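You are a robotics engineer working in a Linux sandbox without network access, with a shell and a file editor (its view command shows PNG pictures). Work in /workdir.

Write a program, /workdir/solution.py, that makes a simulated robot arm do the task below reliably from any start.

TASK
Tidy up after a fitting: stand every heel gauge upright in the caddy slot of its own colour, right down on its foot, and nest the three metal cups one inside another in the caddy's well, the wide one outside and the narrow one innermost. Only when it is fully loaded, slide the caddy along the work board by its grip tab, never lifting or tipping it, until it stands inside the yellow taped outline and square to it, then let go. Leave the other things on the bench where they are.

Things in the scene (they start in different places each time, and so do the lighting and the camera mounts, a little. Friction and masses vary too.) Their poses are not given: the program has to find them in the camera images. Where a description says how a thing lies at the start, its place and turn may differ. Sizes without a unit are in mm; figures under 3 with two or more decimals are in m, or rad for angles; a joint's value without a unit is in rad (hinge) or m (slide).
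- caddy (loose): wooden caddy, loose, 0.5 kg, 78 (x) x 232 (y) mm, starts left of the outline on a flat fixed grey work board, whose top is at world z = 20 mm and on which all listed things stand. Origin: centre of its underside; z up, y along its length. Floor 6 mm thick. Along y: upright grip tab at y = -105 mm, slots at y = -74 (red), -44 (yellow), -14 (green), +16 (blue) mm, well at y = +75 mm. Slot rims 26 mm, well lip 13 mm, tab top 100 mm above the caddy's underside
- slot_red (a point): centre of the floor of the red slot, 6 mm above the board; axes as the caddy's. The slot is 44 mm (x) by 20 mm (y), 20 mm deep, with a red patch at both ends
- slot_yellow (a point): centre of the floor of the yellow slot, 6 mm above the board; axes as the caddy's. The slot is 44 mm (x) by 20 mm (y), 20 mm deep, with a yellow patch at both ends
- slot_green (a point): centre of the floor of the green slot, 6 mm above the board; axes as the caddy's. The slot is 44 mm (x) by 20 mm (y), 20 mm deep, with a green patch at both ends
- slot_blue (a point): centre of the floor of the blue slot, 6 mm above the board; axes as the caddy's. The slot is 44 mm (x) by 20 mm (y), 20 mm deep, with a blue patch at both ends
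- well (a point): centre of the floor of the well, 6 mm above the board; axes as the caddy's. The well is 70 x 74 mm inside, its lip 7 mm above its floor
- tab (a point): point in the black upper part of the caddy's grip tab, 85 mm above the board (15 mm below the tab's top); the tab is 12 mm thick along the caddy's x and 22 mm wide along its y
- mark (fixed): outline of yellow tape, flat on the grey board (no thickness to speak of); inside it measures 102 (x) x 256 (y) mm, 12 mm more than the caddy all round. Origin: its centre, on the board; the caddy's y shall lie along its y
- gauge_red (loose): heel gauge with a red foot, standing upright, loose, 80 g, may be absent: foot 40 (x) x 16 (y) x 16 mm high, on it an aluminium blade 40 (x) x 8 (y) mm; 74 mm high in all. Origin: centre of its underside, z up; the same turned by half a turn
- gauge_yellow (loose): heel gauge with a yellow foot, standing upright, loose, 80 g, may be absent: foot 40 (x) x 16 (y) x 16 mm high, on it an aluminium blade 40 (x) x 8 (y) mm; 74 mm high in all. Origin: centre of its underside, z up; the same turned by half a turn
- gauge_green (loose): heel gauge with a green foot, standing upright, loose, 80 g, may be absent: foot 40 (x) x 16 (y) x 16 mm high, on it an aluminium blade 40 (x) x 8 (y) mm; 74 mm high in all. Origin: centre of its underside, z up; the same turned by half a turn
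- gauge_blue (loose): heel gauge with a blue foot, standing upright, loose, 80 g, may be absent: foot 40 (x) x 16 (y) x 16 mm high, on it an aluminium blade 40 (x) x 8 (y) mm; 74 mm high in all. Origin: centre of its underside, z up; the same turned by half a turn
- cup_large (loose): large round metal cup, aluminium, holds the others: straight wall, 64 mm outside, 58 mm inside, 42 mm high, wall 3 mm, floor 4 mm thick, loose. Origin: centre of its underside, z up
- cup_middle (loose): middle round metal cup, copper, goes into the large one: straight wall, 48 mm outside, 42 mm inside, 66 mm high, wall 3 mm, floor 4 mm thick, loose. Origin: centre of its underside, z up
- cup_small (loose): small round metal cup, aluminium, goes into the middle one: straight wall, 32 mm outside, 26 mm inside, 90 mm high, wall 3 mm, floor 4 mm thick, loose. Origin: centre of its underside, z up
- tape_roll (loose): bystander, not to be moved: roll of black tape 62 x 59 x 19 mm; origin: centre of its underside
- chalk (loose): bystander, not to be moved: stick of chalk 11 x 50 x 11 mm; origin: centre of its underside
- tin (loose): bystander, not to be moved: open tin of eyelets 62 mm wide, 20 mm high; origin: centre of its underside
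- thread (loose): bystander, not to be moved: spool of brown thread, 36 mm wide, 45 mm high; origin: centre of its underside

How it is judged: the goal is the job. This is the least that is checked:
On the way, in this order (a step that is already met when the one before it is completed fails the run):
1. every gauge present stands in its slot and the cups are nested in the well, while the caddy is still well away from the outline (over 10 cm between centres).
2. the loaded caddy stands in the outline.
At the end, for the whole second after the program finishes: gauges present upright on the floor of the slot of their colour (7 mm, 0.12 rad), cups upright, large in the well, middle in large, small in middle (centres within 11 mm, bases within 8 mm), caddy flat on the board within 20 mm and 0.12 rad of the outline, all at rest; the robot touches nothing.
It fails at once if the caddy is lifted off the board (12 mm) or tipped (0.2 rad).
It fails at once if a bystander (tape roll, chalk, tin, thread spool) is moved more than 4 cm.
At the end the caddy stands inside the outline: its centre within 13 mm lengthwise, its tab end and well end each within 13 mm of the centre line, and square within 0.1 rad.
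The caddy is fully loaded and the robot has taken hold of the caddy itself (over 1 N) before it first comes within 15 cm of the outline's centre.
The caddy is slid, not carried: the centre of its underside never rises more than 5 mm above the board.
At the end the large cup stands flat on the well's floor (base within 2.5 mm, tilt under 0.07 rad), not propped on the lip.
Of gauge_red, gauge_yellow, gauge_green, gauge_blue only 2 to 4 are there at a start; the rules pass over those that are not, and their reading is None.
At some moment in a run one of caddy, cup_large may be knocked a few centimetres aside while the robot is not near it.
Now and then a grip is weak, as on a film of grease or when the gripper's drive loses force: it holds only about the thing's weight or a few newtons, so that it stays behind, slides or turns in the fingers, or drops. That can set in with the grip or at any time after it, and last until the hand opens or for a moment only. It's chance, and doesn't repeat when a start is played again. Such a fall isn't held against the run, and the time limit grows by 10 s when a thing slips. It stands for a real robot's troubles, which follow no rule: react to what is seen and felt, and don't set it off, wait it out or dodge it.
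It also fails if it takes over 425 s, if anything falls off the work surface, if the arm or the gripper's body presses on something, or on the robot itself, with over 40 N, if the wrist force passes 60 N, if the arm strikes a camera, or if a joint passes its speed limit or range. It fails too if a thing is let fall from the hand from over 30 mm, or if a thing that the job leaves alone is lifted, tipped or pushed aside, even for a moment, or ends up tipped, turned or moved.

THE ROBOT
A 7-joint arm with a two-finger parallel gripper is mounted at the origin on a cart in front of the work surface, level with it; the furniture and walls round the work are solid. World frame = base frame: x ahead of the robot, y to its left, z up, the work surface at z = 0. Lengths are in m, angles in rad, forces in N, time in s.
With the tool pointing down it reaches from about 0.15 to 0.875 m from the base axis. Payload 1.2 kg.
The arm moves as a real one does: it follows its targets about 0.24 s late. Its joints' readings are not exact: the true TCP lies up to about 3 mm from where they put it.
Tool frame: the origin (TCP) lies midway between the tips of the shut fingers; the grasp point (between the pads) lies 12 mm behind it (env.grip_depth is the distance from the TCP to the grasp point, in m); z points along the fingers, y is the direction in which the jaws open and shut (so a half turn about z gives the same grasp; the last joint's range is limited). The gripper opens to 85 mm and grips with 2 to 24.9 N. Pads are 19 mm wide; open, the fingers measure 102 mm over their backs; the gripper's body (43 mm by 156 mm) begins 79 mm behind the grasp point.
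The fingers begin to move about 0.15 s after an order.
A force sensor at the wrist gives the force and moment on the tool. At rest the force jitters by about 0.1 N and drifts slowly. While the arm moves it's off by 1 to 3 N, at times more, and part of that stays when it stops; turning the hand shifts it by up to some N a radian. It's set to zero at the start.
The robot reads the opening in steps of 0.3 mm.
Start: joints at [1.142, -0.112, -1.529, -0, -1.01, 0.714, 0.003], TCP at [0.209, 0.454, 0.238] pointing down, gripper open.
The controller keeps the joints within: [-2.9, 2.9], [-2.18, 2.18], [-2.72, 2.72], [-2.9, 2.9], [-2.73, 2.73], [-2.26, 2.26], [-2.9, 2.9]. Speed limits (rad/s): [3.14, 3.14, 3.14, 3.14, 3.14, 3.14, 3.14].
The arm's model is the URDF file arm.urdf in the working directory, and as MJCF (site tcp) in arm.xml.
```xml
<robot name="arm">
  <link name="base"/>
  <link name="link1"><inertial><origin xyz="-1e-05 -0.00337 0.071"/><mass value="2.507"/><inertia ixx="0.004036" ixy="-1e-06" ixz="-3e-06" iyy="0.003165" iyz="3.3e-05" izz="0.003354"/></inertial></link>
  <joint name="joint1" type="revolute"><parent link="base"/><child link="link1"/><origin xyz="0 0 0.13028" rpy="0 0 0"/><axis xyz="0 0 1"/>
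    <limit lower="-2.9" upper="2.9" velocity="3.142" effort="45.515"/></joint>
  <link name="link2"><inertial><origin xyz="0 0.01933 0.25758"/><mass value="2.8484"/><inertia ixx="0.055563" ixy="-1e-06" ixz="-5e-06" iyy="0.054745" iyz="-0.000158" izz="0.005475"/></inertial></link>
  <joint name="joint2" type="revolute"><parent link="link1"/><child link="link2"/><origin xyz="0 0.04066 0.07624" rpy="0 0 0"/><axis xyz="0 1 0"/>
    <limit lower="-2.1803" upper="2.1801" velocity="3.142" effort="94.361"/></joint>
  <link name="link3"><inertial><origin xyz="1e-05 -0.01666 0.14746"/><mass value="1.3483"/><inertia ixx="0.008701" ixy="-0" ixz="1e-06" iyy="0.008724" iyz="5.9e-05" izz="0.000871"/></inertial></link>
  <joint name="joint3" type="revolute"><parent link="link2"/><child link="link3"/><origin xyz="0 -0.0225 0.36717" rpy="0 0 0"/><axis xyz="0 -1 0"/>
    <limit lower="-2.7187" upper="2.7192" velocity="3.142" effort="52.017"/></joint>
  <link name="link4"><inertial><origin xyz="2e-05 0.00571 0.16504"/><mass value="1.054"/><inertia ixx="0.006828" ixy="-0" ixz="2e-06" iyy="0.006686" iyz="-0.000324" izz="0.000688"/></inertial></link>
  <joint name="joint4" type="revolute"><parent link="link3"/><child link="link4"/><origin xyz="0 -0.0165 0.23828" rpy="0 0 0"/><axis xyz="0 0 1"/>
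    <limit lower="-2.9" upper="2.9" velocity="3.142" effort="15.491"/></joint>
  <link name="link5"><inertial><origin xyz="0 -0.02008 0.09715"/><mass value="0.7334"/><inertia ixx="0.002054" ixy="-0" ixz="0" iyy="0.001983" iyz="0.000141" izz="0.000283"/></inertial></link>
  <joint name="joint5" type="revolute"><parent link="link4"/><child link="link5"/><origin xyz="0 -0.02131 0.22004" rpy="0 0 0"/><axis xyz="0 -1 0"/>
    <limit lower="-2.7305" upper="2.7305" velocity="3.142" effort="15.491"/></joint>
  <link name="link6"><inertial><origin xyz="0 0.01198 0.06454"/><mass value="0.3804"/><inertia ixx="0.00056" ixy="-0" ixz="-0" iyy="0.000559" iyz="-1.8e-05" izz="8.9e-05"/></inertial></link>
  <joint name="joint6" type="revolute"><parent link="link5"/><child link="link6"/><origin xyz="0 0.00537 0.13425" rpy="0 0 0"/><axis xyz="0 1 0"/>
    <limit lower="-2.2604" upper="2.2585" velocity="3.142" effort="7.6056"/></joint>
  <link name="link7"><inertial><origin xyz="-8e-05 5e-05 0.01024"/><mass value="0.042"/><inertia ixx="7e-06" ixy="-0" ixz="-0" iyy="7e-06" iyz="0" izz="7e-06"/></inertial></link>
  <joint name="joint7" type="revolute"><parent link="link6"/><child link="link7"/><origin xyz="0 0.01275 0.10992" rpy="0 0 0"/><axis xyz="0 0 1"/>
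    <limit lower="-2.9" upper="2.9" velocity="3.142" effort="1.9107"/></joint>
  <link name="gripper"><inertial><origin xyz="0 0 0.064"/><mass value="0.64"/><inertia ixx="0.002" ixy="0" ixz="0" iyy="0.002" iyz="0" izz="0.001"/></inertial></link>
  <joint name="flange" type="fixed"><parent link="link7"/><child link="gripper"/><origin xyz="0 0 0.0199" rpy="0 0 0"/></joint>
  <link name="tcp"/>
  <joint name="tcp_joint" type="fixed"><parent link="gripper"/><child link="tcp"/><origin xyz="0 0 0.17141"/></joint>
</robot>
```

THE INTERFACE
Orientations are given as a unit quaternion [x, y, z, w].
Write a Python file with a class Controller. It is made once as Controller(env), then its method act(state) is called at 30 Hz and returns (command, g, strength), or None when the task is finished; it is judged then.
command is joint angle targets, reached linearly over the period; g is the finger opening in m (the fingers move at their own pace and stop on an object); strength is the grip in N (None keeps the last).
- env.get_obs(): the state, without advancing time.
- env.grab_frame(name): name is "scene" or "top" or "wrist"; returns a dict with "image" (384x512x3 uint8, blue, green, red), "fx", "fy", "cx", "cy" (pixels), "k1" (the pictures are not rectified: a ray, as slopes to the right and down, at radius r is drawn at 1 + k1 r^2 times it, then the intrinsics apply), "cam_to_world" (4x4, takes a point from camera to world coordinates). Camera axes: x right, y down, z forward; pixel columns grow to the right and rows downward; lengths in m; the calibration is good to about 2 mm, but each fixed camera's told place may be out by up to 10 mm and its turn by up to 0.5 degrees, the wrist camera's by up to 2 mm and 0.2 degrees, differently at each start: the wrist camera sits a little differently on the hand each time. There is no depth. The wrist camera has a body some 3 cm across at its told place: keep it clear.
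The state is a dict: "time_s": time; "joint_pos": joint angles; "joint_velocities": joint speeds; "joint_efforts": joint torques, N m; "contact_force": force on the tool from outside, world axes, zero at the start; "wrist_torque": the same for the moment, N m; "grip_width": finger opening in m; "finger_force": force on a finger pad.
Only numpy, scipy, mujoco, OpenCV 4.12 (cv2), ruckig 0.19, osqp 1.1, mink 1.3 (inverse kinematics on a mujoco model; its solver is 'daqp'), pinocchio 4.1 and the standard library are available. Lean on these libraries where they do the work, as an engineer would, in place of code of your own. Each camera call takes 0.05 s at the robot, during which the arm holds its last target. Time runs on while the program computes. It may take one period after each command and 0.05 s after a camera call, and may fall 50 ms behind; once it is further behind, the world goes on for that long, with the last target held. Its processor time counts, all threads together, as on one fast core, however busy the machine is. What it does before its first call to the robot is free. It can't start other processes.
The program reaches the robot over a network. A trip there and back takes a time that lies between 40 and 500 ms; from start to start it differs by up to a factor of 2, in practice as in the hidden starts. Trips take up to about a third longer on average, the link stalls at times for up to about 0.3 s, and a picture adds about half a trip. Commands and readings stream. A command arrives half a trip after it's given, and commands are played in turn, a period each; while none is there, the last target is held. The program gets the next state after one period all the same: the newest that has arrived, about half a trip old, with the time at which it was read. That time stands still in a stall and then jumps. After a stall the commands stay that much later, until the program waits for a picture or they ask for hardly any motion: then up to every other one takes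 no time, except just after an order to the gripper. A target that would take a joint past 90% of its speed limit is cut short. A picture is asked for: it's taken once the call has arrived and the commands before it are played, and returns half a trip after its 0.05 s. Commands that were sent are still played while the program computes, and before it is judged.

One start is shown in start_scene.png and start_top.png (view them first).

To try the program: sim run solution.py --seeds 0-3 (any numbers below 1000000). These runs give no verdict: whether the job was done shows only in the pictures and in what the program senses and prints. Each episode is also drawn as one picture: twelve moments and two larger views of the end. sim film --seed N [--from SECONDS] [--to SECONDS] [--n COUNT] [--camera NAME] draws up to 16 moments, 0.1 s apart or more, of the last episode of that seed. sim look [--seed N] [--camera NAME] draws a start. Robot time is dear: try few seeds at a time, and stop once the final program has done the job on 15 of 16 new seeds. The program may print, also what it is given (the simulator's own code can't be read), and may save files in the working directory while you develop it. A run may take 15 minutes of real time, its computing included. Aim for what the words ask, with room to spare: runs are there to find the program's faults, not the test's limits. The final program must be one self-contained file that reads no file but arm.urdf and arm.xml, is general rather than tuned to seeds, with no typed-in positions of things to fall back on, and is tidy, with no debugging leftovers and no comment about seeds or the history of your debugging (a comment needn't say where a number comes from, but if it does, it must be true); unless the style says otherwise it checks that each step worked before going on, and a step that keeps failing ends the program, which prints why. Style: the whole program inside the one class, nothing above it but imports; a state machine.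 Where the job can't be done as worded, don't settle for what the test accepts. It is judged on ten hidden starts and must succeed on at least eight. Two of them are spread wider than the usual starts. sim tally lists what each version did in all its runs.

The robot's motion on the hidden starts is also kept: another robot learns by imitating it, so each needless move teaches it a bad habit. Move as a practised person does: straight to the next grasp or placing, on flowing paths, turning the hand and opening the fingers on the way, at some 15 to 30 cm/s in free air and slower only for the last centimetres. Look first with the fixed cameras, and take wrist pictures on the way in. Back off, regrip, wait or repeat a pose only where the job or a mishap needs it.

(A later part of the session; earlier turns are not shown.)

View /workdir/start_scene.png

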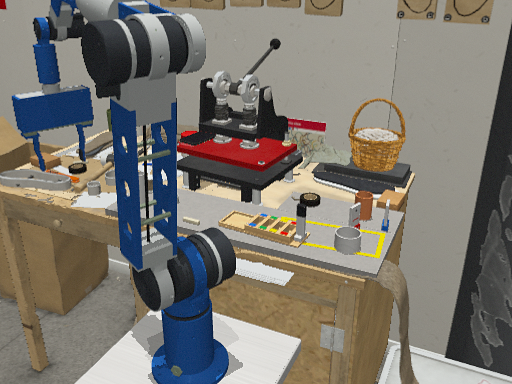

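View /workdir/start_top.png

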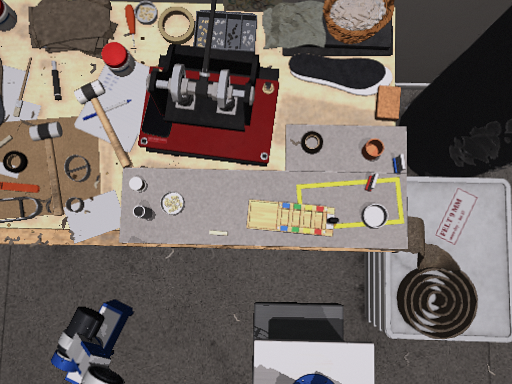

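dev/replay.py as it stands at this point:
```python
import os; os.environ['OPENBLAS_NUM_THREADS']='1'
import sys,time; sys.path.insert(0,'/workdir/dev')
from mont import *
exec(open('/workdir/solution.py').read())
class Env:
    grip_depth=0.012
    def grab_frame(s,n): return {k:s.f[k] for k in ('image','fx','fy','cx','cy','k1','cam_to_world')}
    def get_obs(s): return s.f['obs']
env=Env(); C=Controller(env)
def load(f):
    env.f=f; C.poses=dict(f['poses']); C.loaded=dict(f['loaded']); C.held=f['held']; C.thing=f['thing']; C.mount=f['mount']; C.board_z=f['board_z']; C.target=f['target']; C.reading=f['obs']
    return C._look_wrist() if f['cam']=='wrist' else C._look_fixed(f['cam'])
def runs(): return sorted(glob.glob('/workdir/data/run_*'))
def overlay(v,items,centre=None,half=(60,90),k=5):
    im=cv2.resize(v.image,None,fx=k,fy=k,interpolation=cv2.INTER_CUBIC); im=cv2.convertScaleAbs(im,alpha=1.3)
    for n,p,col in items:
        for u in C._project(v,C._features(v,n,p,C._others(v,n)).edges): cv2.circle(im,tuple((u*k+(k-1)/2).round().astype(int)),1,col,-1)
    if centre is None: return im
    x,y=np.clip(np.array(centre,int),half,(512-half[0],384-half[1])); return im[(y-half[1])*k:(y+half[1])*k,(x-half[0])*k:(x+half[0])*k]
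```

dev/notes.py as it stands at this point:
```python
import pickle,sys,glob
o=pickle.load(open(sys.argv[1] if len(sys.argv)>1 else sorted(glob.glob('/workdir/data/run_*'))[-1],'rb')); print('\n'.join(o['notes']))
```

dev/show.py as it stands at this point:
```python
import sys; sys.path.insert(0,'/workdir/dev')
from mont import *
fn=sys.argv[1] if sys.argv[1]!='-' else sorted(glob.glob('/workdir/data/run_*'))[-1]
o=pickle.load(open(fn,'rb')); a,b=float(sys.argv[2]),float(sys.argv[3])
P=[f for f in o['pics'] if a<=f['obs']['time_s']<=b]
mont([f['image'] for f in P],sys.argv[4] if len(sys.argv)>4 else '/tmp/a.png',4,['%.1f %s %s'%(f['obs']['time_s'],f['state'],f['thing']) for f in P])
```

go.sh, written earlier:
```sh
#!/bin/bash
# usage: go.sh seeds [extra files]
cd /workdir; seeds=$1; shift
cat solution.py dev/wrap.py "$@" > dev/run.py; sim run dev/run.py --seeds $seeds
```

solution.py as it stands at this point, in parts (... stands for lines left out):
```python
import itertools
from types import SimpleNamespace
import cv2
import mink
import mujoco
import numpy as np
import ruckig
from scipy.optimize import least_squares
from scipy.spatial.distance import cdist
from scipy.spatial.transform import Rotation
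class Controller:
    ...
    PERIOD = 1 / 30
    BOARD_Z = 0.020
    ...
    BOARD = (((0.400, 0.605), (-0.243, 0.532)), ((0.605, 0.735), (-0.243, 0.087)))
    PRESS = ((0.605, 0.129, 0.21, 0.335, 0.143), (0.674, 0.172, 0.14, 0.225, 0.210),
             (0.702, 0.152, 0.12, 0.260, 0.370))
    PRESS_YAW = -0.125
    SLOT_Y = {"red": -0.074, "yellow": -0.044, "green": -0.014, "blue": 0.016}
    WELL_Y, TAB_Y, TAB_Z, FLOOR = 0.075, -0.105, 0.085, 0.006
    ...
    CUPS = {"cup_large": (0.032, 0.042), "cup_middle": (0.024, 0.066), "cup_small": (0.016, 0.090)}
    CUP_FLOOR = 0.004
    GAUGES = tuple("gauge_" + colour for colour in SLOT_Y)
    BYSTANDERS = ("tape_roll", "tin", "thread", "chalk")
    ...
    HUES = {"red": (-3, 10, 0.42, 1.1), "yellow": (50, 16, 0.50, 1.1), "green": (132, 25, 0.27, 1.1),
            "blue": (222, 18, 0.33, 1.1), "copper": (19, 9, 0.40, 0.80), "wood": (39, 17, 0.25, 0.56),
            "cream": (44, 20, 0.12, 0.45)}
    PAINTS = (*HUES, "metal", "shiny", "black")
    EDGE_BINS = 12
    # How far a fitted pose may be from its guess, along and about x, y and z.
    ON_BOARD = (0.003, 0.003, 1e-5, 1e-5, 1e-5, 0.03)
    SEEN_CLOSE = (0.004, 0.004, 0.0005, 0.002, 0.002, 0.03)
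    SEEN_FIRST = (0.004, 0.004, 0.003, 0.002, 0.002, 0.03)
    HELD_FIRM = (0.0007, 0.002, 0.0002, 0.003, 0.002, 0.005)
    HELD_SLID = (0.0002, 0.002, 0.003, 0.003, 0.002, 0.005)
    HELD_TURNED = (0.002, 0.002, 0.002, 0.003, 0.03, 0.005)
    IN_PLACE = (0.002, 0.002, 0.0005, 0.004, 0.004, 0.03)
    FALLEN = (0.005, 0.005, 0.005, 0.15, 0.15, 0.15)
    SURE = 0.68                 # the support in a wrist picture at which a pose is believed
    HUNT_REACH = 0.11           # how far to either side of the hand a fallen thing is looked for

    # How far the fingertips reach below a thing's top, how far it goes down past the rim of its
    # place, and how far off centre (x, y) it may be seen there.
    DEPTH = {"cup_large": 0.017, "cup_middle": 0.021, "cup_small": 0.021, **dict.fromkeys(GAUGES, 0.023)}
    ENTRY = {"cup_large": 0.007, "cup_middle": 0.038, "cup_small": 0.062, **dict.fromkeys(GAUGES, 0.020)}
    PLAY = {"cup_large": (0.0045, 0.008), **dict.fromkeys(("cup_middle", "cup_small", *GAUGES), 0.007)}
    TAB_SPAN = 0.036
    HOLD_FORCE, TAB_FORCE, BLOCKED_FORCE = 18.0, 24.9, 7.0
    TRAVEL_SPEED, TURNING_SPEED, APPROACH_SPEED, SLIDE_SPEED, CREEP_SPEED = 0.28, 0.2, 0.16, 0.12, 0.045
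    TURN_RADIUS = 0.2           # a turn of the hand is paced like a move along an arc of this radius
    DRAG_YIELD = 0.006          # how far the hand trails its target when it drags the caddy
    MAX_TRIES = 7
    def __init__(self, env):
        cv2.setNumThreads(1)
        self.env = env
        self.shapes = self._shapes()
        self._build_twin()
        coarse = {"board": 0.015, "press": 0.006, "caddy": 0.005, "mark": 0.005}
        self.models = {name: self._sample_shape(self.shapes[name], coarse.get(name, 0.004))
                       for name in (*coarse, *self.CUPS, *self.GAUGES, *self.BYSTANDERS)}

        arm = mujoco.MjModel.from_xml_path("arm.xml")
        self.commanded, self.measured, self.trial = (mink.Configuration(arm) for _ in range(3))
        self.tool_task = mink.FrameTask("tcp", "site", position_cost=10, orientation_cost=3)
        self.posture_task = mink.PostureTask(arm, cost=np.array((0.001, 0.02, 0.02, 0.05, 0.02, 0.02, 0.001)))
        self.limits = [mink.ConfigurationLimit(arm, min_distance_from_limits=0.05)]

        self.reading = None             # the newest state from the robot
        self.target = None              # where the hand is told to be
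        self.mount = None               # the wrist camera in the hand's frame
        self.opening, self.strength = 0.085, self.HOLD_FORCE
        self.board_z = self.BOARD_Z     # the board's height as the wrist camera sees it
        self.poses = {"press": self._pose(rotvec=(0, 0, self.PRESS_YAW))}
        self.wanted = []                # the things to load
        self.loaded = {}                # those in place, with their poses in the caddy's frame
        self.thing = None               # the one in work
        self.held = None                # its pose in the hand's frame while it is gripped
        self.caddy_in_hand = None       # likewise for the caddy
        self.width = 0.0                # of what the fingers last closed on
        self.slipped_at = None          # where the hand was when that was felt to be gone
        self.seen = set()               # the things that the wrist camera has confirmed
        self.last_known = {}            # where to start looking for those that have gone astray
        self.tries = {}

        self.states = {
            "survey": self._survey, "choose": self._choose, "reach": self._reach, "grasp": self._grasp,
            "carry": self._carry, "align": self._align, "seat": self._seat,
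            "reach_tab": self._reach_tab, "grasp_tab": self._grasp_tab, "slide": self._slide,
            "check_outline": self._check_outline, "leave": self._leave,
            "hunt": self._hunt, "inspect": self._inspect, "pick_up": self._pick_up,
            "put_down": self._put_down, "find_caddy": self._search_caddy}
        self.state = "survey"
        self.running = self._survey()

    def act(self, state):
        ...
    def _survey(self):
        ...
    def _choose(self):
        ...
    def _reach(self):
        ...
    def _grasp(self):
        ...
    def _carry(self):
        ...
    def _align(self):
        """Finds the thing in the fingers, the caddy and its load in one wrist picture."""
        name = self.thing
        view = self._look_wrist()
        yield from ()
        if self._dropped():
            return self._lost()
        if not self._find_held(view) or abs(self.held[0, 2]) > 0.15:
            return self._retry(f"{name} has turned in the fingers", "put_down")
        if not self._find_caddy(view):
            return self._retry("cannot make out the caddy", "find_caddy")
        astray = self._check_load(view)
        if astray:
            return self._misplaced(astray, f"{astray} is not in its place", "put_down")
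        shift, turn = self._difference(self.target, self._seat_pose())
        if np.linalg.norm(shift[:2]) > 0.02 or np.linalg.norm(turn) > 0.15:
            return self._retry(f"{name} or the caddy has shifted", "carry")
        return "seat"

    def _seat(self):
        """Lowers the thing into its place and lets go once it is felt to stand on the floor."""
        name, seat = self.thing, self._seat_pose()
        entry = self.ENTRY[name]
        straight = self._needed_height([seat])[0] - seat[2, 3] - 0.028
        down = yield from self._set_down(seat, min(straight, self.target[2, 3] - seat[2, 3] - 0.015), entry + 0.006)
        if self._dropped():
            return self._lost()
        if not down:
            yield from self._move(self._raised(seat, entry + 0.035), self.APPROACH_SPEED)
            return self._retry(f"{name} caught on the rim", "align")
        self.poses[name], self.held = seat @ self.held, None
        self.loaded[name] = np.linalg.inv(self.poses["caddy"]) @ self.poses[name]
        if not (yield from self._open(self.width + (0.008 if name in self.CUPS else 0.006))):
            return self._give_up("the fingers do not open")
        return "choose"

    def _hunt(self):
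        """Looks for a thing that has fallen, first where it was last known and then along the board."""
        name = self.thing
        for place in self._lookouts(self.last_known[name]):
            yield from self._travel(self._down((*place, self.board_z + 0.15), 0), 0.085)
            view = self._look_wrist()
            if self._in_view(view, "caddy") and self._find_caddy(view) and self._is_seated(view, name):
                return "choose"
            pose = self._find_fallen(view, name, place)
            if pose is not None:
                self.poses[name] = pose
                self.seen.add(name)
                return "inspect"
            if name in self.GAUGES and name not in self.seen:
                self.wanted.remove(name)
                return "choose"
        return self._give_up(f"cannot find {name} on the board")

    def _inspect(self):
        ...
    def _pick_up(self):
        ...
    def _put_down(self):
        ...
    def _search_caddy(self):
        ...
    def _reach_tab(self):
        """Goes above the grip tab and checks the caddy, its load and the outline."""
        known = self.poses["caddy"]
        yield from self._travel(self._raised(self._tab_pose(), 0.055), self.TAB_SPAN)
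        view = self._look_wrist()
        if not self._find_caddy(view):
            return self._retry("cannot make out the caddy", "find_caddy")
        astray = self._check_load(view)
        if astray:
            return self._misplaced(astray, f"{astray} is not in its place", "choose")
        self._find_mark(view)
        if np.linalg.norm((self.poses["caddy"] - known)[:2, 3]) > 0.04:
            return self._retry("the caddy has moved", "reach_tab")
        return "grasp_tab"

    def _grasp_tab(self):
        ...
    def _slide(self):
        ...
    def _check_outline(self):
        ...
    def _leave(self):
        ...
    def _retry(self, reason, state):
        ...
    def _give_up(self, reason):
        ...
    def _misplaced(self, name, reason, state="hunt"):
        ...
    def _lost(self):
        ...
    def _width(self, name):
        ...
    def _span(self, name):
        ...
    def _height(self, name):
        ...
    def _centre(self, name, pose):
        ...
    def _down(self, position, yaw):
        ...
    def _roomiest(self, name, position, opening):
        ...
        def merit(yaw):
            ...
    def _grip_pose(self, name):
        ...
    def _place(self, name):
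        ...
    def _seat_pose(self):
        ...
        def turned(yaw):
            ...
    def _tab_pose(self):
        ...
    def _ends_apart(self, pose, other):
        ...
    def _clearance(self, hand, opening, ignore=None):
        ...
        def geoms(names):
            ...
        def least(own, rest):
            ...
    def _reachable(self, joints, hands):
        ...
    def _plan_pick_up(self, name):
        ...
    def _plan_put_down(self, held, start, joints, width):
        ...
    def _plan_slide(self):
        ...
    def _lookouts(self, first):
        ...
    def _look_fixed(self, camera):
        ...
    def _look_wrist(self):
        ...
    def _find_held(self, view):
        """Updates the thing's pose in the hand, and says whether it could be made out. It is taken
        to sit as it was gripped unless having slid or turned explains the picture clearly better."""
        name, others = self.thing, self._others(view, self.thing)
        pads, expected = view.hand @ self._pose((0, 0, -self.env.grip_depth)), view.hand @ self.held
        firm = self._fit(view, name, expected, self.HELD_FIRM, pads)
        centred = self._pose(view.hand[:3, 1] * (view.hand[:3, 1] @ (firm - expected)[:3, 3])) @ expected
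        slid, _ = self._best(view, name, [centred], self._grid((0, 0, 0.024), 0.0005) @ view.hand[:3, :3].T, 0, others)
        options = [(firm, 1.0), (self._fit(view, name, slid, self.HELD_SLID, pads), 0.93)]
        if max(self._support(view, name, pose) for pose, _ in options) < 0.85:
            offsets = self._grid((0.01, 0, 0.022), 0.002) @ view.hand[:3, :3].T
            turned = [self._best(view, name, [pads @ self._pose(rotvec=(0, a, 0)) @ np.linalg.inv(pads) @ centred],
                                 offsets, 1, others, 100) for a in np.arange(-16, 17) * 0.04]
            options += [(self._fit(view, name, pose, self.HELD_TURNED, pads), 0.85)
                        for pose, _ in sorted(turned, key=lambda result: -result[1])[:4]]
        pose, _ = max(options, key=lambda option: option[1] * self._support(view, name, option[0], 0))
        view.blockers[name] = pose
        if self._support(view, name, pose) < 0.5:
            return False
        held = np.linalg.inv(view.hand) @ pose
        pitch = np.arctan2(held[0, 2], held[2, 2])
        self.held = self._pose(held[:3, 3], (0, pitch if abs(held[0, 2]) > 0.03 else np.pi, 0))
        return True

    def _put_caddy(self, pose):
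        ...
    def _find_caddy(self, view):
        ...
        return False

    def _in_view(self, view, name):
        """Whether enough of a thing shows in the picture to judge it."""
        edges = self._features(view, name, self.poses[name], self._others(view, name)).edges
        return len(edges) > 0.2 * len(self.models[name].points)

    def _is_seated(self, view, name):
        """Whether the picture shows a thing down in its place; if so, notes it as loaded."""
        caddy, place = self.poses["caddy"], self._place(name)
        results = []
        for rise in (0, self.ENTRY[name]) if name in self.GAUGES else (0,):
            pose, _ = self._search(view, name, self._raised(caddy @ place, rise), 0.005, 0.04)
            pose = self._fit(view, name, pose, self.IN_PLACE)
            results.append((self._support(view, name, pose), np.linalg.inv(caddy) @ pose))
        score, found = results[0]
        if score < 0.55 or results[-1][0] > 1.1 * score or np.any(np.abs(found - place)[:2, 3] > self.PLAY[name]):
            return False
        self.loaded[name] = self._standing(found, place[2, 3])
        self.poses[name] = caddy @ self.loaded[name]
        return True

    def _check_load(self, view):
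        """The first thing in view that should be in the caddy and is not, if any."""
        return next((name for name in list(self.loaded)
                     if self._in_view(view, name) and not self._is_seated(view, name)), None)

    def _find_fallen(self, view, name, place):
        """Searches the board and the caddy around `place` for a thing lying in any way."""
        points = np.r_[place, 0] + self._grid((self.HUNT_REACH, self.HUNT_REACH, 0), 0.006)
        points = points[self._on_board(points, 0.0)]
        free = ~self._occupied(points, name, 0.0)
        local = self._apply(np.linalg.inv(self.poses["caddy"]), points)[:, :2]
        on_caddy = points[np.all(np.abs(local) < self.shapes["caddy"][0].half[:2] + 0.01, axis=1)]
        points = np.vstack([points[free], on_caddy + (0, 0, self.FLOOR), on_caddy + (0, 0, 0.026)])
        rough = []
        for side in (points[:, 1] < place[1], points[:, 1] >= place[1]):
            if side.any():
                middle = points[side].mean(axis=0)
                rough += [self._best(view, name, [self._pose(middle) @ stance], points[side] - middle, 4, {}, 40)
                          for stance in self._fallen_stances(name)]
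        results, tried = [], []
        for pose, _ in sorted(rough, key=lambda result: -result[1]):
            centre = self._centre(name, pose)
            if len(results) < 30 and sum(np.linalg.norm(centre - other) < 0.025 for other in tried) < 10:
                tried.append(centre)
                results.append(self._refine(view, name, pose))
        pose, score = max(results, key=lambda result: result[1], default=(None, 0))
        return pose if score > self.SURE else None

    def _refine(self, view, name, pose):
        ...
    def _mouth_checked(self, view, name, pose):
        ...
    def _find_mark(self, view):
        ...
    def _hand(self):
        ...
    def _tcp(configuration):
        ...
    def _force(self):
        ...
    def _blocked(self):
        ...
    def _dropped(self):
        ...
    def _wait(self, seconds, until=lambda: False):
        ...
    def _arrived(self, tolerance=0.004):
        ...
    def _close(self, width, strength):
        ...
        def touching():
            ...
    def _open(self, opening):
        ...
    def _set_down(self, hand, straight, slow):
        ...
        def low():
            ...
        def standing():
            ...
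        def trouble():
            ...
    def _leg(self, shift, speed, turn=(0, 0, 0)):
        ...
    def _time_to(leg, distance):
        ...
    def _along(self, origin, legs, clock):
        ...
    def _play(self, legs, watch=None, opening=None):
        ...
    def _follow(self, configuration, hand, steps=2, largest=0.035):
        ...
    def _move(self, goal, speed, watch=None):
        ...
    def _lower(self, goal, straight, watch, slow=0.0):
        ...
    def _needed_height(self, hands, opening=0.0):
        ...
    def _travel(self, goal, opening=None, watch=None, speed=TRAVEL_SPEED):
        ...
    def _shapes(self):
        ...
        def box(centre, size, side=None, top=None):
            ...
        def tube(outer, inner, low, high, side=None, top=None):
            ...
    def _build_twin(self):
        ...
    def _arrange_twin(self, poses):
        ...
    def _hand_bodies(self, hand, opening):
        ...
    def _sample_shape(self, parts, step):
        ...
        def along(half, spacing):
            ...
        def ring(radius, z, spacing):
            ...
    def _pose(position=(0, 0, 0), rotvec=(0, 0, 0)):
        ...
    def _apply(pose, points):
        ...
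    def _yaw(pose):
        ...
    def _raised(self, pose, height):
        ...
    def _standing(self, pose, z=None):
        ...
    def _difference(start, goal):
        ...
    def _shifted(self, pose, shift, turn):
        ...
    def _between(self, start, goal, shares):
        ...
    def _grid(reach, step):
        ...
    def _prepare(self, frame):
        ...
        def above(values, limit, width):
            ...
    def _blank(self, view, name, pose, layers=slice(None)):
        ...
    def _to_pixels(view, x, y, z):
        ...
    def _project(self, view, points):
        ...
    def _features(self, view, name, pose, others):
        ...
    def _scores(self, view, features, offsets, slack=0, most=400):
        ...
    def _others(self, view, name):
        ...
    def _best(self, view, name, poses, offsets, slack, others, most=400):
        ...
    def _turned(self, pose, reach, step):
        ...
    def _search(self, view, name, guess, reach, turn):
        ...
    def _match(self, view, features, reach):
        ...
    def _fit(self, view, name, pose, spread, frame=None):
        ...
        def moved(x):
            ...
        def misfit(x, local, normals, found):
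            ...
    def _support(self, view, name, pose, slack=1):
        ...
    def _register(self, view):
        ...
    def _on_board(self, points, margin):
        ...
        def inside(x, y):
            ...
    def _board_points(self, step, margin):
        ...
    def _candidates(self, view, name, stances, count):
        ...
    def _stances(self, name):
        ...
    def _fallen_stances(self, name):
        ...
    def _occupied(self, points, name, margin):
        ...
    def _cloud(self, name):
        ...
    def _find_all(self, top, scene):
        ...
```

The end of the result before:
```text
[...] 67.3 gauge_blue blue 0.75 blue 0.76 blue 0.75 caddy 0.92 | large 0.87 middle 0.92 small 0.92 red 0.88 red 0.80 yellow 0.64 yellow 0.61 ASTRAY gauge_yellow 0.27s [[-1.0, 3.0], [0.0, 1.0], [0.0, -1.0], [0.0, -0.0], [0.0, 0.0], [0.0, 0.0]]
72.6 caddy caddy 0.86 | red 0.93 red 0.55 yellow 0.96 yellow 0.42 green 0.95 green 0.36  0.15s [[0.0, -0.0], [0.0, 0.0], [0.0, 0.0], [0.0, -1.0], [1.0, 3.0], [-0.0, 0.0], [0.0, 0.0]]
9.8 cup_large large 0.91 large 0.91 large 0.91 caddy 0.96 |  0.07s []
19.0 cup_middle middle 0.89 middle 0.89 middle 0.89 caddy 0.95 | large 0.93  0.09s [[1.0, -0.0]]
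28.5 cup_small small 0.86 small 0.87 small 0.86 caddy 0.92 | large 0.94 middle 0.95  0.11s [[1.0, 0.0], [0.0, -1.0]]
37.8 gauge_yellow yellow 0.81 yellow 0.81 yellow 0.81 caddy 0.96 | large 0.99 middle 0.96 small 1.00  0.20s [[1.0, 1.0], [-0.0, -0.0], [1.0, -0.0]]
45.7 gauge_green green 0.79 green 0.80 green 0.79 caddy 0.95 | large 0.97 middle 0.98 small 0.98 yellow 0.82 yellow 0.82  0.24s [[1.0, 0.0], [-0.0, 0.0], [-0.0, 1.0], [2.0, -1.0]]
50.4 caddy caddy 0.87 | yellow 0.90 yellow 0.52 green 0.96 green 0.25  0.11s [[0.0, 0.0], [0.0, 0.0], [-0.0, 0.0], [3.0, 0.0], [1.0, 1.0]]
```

```bash
cd /workdir; cat > dev/ed.py <<'E'
s=open('/workdir/solution.py').read()
def rep(a,b):
    global s
    assert s.count(a)==1,(s.count(a),a); s=s.replace(a,b)
def between(a,b,new):
    global s
    i=s.index(a); j=s.index(b,i); s=s[:i]+new+s[j:]
def save(): open('/workdir/solution.py','w').write(s)
E
python - <<'E'
exec(open('dev/ed.py').read())
between("    def _is_seated(","    def _find_fallen(",'''    def _seated(self, view, name):
        """How well the picture shows a thing standing right down in its place. Where that is
        sure, the thing is noted as loaded."""
        caddy, place = self.poses["caddy"], self._place(name)
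        pose, _ = self._search(view, name, caddy @ place, 0.004, 0.04)
        if name in self.CUPS:
            pose = self._fit(view, name, self._fit(view, name, pose, self.NESTED), self.NESTED)
            score = self._support(view, name, pose)
            propped = score > self.SURE and (pose[2, 2] < np.cos(0.065) or pose[2, 3] > (caddy @ place)[2, 3] + 0.005)
        else:
            pose = self._fit(view, name, pose, self.IN_SLOT)
            score = self._support(view, name, pose)
            propped = self._search(view, name, self._raised(pose, self.ENTRY[name]), 0.004, 0.04)[1] > 1.2 * score
        if propped:
            return 0.0
        found = np.linalg.inv(caddy) @ pose
        if score > self.SURE and np.abs(found - place)[:2, 3].max() < 0.008:
            self.loaded[name] = self._standing(found, place[2, 3]) if name in self.CUPS else place
            self.poses[name] = caddy @ self.loaded[name]
            return score
        return min(score, self.SURE)

    def _check_load(self, view, names):
        """The first of the loaded things named that is in view and plainly not in its place, if any."""
        for name in [name for name in self.loaded if name in names]:
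            if self._in_view(view, name) and self._seated(view, name) < 0.48:
                self.doubted.add(name)
                return name
        return None

''')
rep('''        astray = self._check_load(view)
        if astray:
            return self._misplaced(astray, f"{astray} is not in its place", "put_down")''','''        astray = self._check_load(view, ("cup_large", *list(self.loaded)[-1:]))
        if astray:
            return self._misplaced(astray, f"{astray} is not in its place", "put_down")''')
rep("astray = self._check_load(view)\n","astray = self._check_load(view, self.wanted)\n")
rep('''            if self._in_view(view, "caddy") and self._find_caddy(view) and self._is_seated(view, name):
                return "choose"
''','''            if self._in_view(view, "caddy") and self._find_caddy(view) and name not in self.doubted:
                if self._seated(view, name) > self.SURE:
                    return "choose"
''')
rep("    IN_PLACE = (0.002, 0.002, 0.0005, 0.004, 0.004, 0.03)\n","    IN_SLOT = (0.002, 0.002, 0.0005, 0.01, 0.01, 0.03)\n    NESTED = (0.002, 0.002, 0.001, 0.02, 0.02, 0.03)\n")
between("    PLAY = ","    TAB_SPAN","")
rep("below a thing's top, how far it goes down past the rim of its\n    # place, and how far off centre (x, y) it may be seen there.","below a thing's top, and how far it goes down past its place's rim.")
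rep("        self.last_known = {} ","        self.doubted = set()            # those that a check has found not to be in their place\n        self.last_known = {} ")
rep("for pose, _ in options) < 0.85:","for pose, _ in options) < self.SURE:")
rep("        self.loaded[name] = np.linalg.inv(self.poses[\"caddy\"]) @ self.poses[name]\n        if not","        self.loaded[name] = np.linalg.inv(self.poses[\"caddy\"]) @ self.poses[name]\n        self.doubted.discard(name)\n        if not")
rep("propped = self._search(view, name, self._raised(pose, self.ENTRY[name]), 0.004, 0.04)[1] > 1.2 * score","higher, _ = self._search(view, name, self._raised(pose, self.ENTRY[name]), 0.004, 0.04)\n            propped = self._support(view, name, higher) > 1.2 * score")
save()
E
python - <<'E'
import sys; sys.path.insert(0,'dev')
from replay import *
sup=C._support; out=[]
def S(v,n,p,slack=1):
    r=sup(v,n,p,slack)
    if slack: out.append('%s %.2f'%(n.split('_')[-1],r)+(' (t%.3f z%.1f)'%(np.arccos(min(p[2,2],1)),(p-C.poses['caddy']@C._place(n))[2,3]*1e3) if n in C.CUPS and n in C.loaded else ''))
    return r
C._support=S
for fn in runs()[1:]:
  for f in pickle.load(open(fn,'rb'))['pics']:
    if f['state'] in('align','reach_tab') :
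        v=load(f)
        if C.held is not None: C._find_held(v)
        C._find_caddy(v); out.clear(); a=C._check_load(v,list(C.loaded))
        print('%.1f'%f['obs']['time_s'],C.thing,' '.join(out),'ASTRAY '+a if a else '')
E
cat > dev/drop.py <<'E'

_Dev2=Controller
class Controller(_Dev2):
    """Development only: lets each thing fall once, at a random moment of its first carry."""
    fell=None; until=-1; count=0
    def act(s,st):
        if s.fell is None: s.fell=set(); s.rng=np.random.default_rng(); s.plan={}
        r=super().act(st)
        if r is None: return r
        if s.state in('carry','seat') and s.thing not in s.fell and s.held is not None:
            s.plan.setdefault(s.thing,int(s.rng.uniform(*WHEN)) if s.thing.startswith(WHO) else 10**6); s.plan[s.thing]-=1
            if s.plan[s.thing]<=0: s.fell.add(s.thing); s.until=len(s.log)+8; s.note('DROP',s.thing,s.state,s.target[:3,3]*1e3)
        return (r[0],min(s.width+0.01,.085),r[2]) if len(s.log)<s.until else r
E
printf "WHO=('gauge',)\nWHEN=(10,60)\n" > dev/c1.py; printf "WHO=('cup',)\nWHEN=(10,60)\n" > dev/c2.py
(dev/go.sh 5 dev/drop.py dev/c1.py); (dev/go.sh 6 dev/drop.py dev/c2.py)
```

```text
10.6 cup_large  
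20.5 cup_middle large 0.66 (t0.012 z-1.8) 
29.1 cup_small large 0.77 (t0.008 z-1.5) middle 0.91 (t0.013 z-1.5) 
39.7 gauge_red large 0.94 (t0.014 z-2.3) middle 0.96 (t0.018 z-1.7) small 0.98 (t0.016 z-1.6) 
48.7 gauge_yellow large 0.95 (t0.032 z-1.6) middle 0.98 (t0.010 z-1.2) small 0.97 (t0.009 z-2.2) red 0.82 red 0.79 
57.9 gauge_green large 0.90 (t0.022 z-1.6) middle 0.94 (t0.004 z-2.9) small 0.98 (t0.013 z-3.0) red 0.64 red 0.57 yellow 0.81 yellow 0.73 
67.3 gauge_blue large 0.86 (t0.012 z-1.8) middle 0.92 (t0.010 z-2.7) small 0.92 (t0.015 z-2.0) red 0.88 red 0.78 yellow 0.62 yellow 0.64 green 0.88 green 0.77 
72.6 caddy red 0.92 red 0.57 yellow 0.96 yellow 0.40 green 0.96 green 0.28 
9.8 cup_large  
19.0 cup_middle large 0.93 (t0.013 z-0.8) 
28.5 cup_small large 0.93 (t0.064 z-3.2) middle 0.95 (t0.003 z-1.5) 
37.8 gauge_yellow large 0.99 (t0.004 z-1.6) middle 0.96 (t0.013 z-1.9) small 0.99 (t0.009 z-1.4) 
45.7 gauge_green large 0.97 (t0.012 z-1.2) middle 0.98 (t0.012 z-2.6) small 0.97 (t0.013 z-3.2) yellow 0.82 yellow 0.77 
50.4 caddy yellow 0.91 yellow 0.49 green 0.97 green 0.24 
seed 5: ran (43.84 s, 3.67 s of it while the program computed)
  peaks (forces smoothed over 0.04 s; joint_speed as a share of its limit): {'wrist_N': 5.79, 'joint_speed': 0.24}
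  printed:
    38.2 s: gauge_red slipped out of the fingers
    42.3 s: stopped: there is no room to take hold of gauge_red where it has fallen
    data/run_1799227677_9288.pkl
seed 5 drawn, picture: /workdir/pics/film_20_5.png
1 run
seed 6: ran (31.99 s, 4.65 s of it while the program computed)
  peaks (forces smoothed over 0.04 s; joint_speed as a share of its limit): {'wrist_N': 6.05, 'joint_speed': 0.24}
  printed:
    7.8 s: cup_large slipped out of the fingers
    25.6 s: cup_middle slipped out of the fingers
    30.4 s: stopped: there is no room to take hold of cup_middle where it has fallen
    data/run_1799227740_6599.pkl
seed 6 drawn, picture: /workdir/pics/film_21_6.png
1 run
```

```bash
cd /workdir; python dev/notes.py data/run_1799227677_9288.pkl | tail -14; python dev/notes.py data/run_1799227740_6599.pkl | tail -48; python dev/show.py data/run_1799227677_9288.pkl 38 50 /tmp/x.png; python dev/show.py data/run_1799227740_6599.pkl 7.5 50 /tmp/y.png; python -c "
import cv2,numpy as np
cv2.imwrite('/tmp/a.png',np.vstack([cv2.imread('/tmp/x.png'),cv2.imread('/tmp/y.png')]))"
```

View /tmp/a.png

```text
 31.93 reach gauge_red cpu 0.00
 33.94    sup gauge_red 0.95 [473.9 370.1  18.5] yaw -0.214 up 1.000
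 33.94 grasp gauge_red cpu 0.07
 35.57 carry gauge_red cpu 0.01
 37.00 DROP gauge_red carry [497.6 104.5 201.4]
 38.23 hunt gauge_red cpu 0.05
 39.23    sup caddy 0.96 [517.7  89.6  17.6] yaw -0.157 up 1.000
 39.23    sup gauge_red 0.12 [509.3   9.4  23.7] yaw -0.151 up 1.000
 39.23    sup gauge_red 0.21 [512.5  11.6  43.7] yaw -0.204 up 1.000
 39.23    fallen gauge_red [505.1  19.4]
 39.23    sup gauge_red 0.97 [563.5 -14.9  32.7] yaw 1.850 up -0.151
 39.23 inspect gauge_red cpu 1.66
 42.29    sup gauge_red 0.69 [561.9 -13.3  38.4] yaw 1.844 up -0.217
 42.29 failed gauge_red cpu 0.09
  0.00 survey None cpu 1.16
  2.55 reach cup_large cpu 0.01
  4.59    sup cup_large 0.98 [478.7 384.5  18.6] yaw -0.000 up 1.000
  4.59 grasp cup_large cpu 0.05
  6.12 carry cup_large cpu 0.01
  6.64 DROP cup_large carry [483.1 366.9  95.5]
  7.75 hunt cup_large cpu 0.00
  9.24    sup caddy 0.95 [524.1  82.   20. ] yaw -0.117 up 1.000
  9.24    sup cup_large 0.13 [527.1 160.   23.2] yaw -0.117 up 0.998
  9.24    fallen cup_large [506.6 285.4]
  9.24    sup cup_large 0.96 [488.  369.7  20.2] yaw 0.025 up 1.000
  9.24 inspect cup_large cpu 1.57
 12.10    sup cup_large 0.98 [487.5 369.   20.2] yaw 0.026 up 1.000
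 12.10 reach cup_large cpu 0.08
 13.28    sup cup_large 0.99 [487.6 369.   18.7] yaw 0.026 up 1.000
 13.28 grasp cup_large cpu 0.05
 14.81 carry cup_large cpu 0.01
 16.88    sup cup_large 0.86 [533.5 165.5  78. ] yaw -0.118 up 1.000
 16.88    sup cup_large 0.86 [533.5 165.5  78. ] yaw -0.118 up 1.000
 16.88    sup cup_large 0.86 [533.5 165.5  78. ] yaw -0.118 up 1.000
 16.88    held [ 0.  0. 25.] -> [ 0.   0.2 24.2] pitch 0.000
 16.88    sup caddy 0.97 [524.9  83.5  21.1] yaw -0.113 up 1.000
 16.88 seat cup_large cpu 0.10
 19.57 reach cup_middle cpu 0.01
 21.96    sup cup_middle 0.99 [507.9 -98.7  18.9] yaw -0.000 up 1.000
 21.96 grasp cup_middle cpu 0.06
 23.70 carry cup_middle cpu 0.01
 24.56 DROP cup_middle carry [508.7 -91.4 192.8]
 25.65 hunt cup_middle cpu 0.01
 27.24    sup caddy 0.20 [526.4  73.8  23.9] yaw -0.145 up 1.000
 27.24    sup caddy 0.94 [535.6 125.9  19.8] yaw -0.102 up 1.000
 27.24    sup cup_middle 0.17 [538.2 196.6  29.8] yaw -0.102 up 1.000
 27.24    fallen cup_middle [516.1 -22. ]
 27.24    sup cup_middle 0.96 [ 540.9 -105.1   45.2] yaw 1.090 up -0.022
 27.24 inspect cup_middle cpu 1.57
 30.38    sup cup_middle 0.96 [ 541.1 -104.2   43.8] yaw 1.094 up -0.001
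 30.38 failed cup_middle cpu 0.14
```

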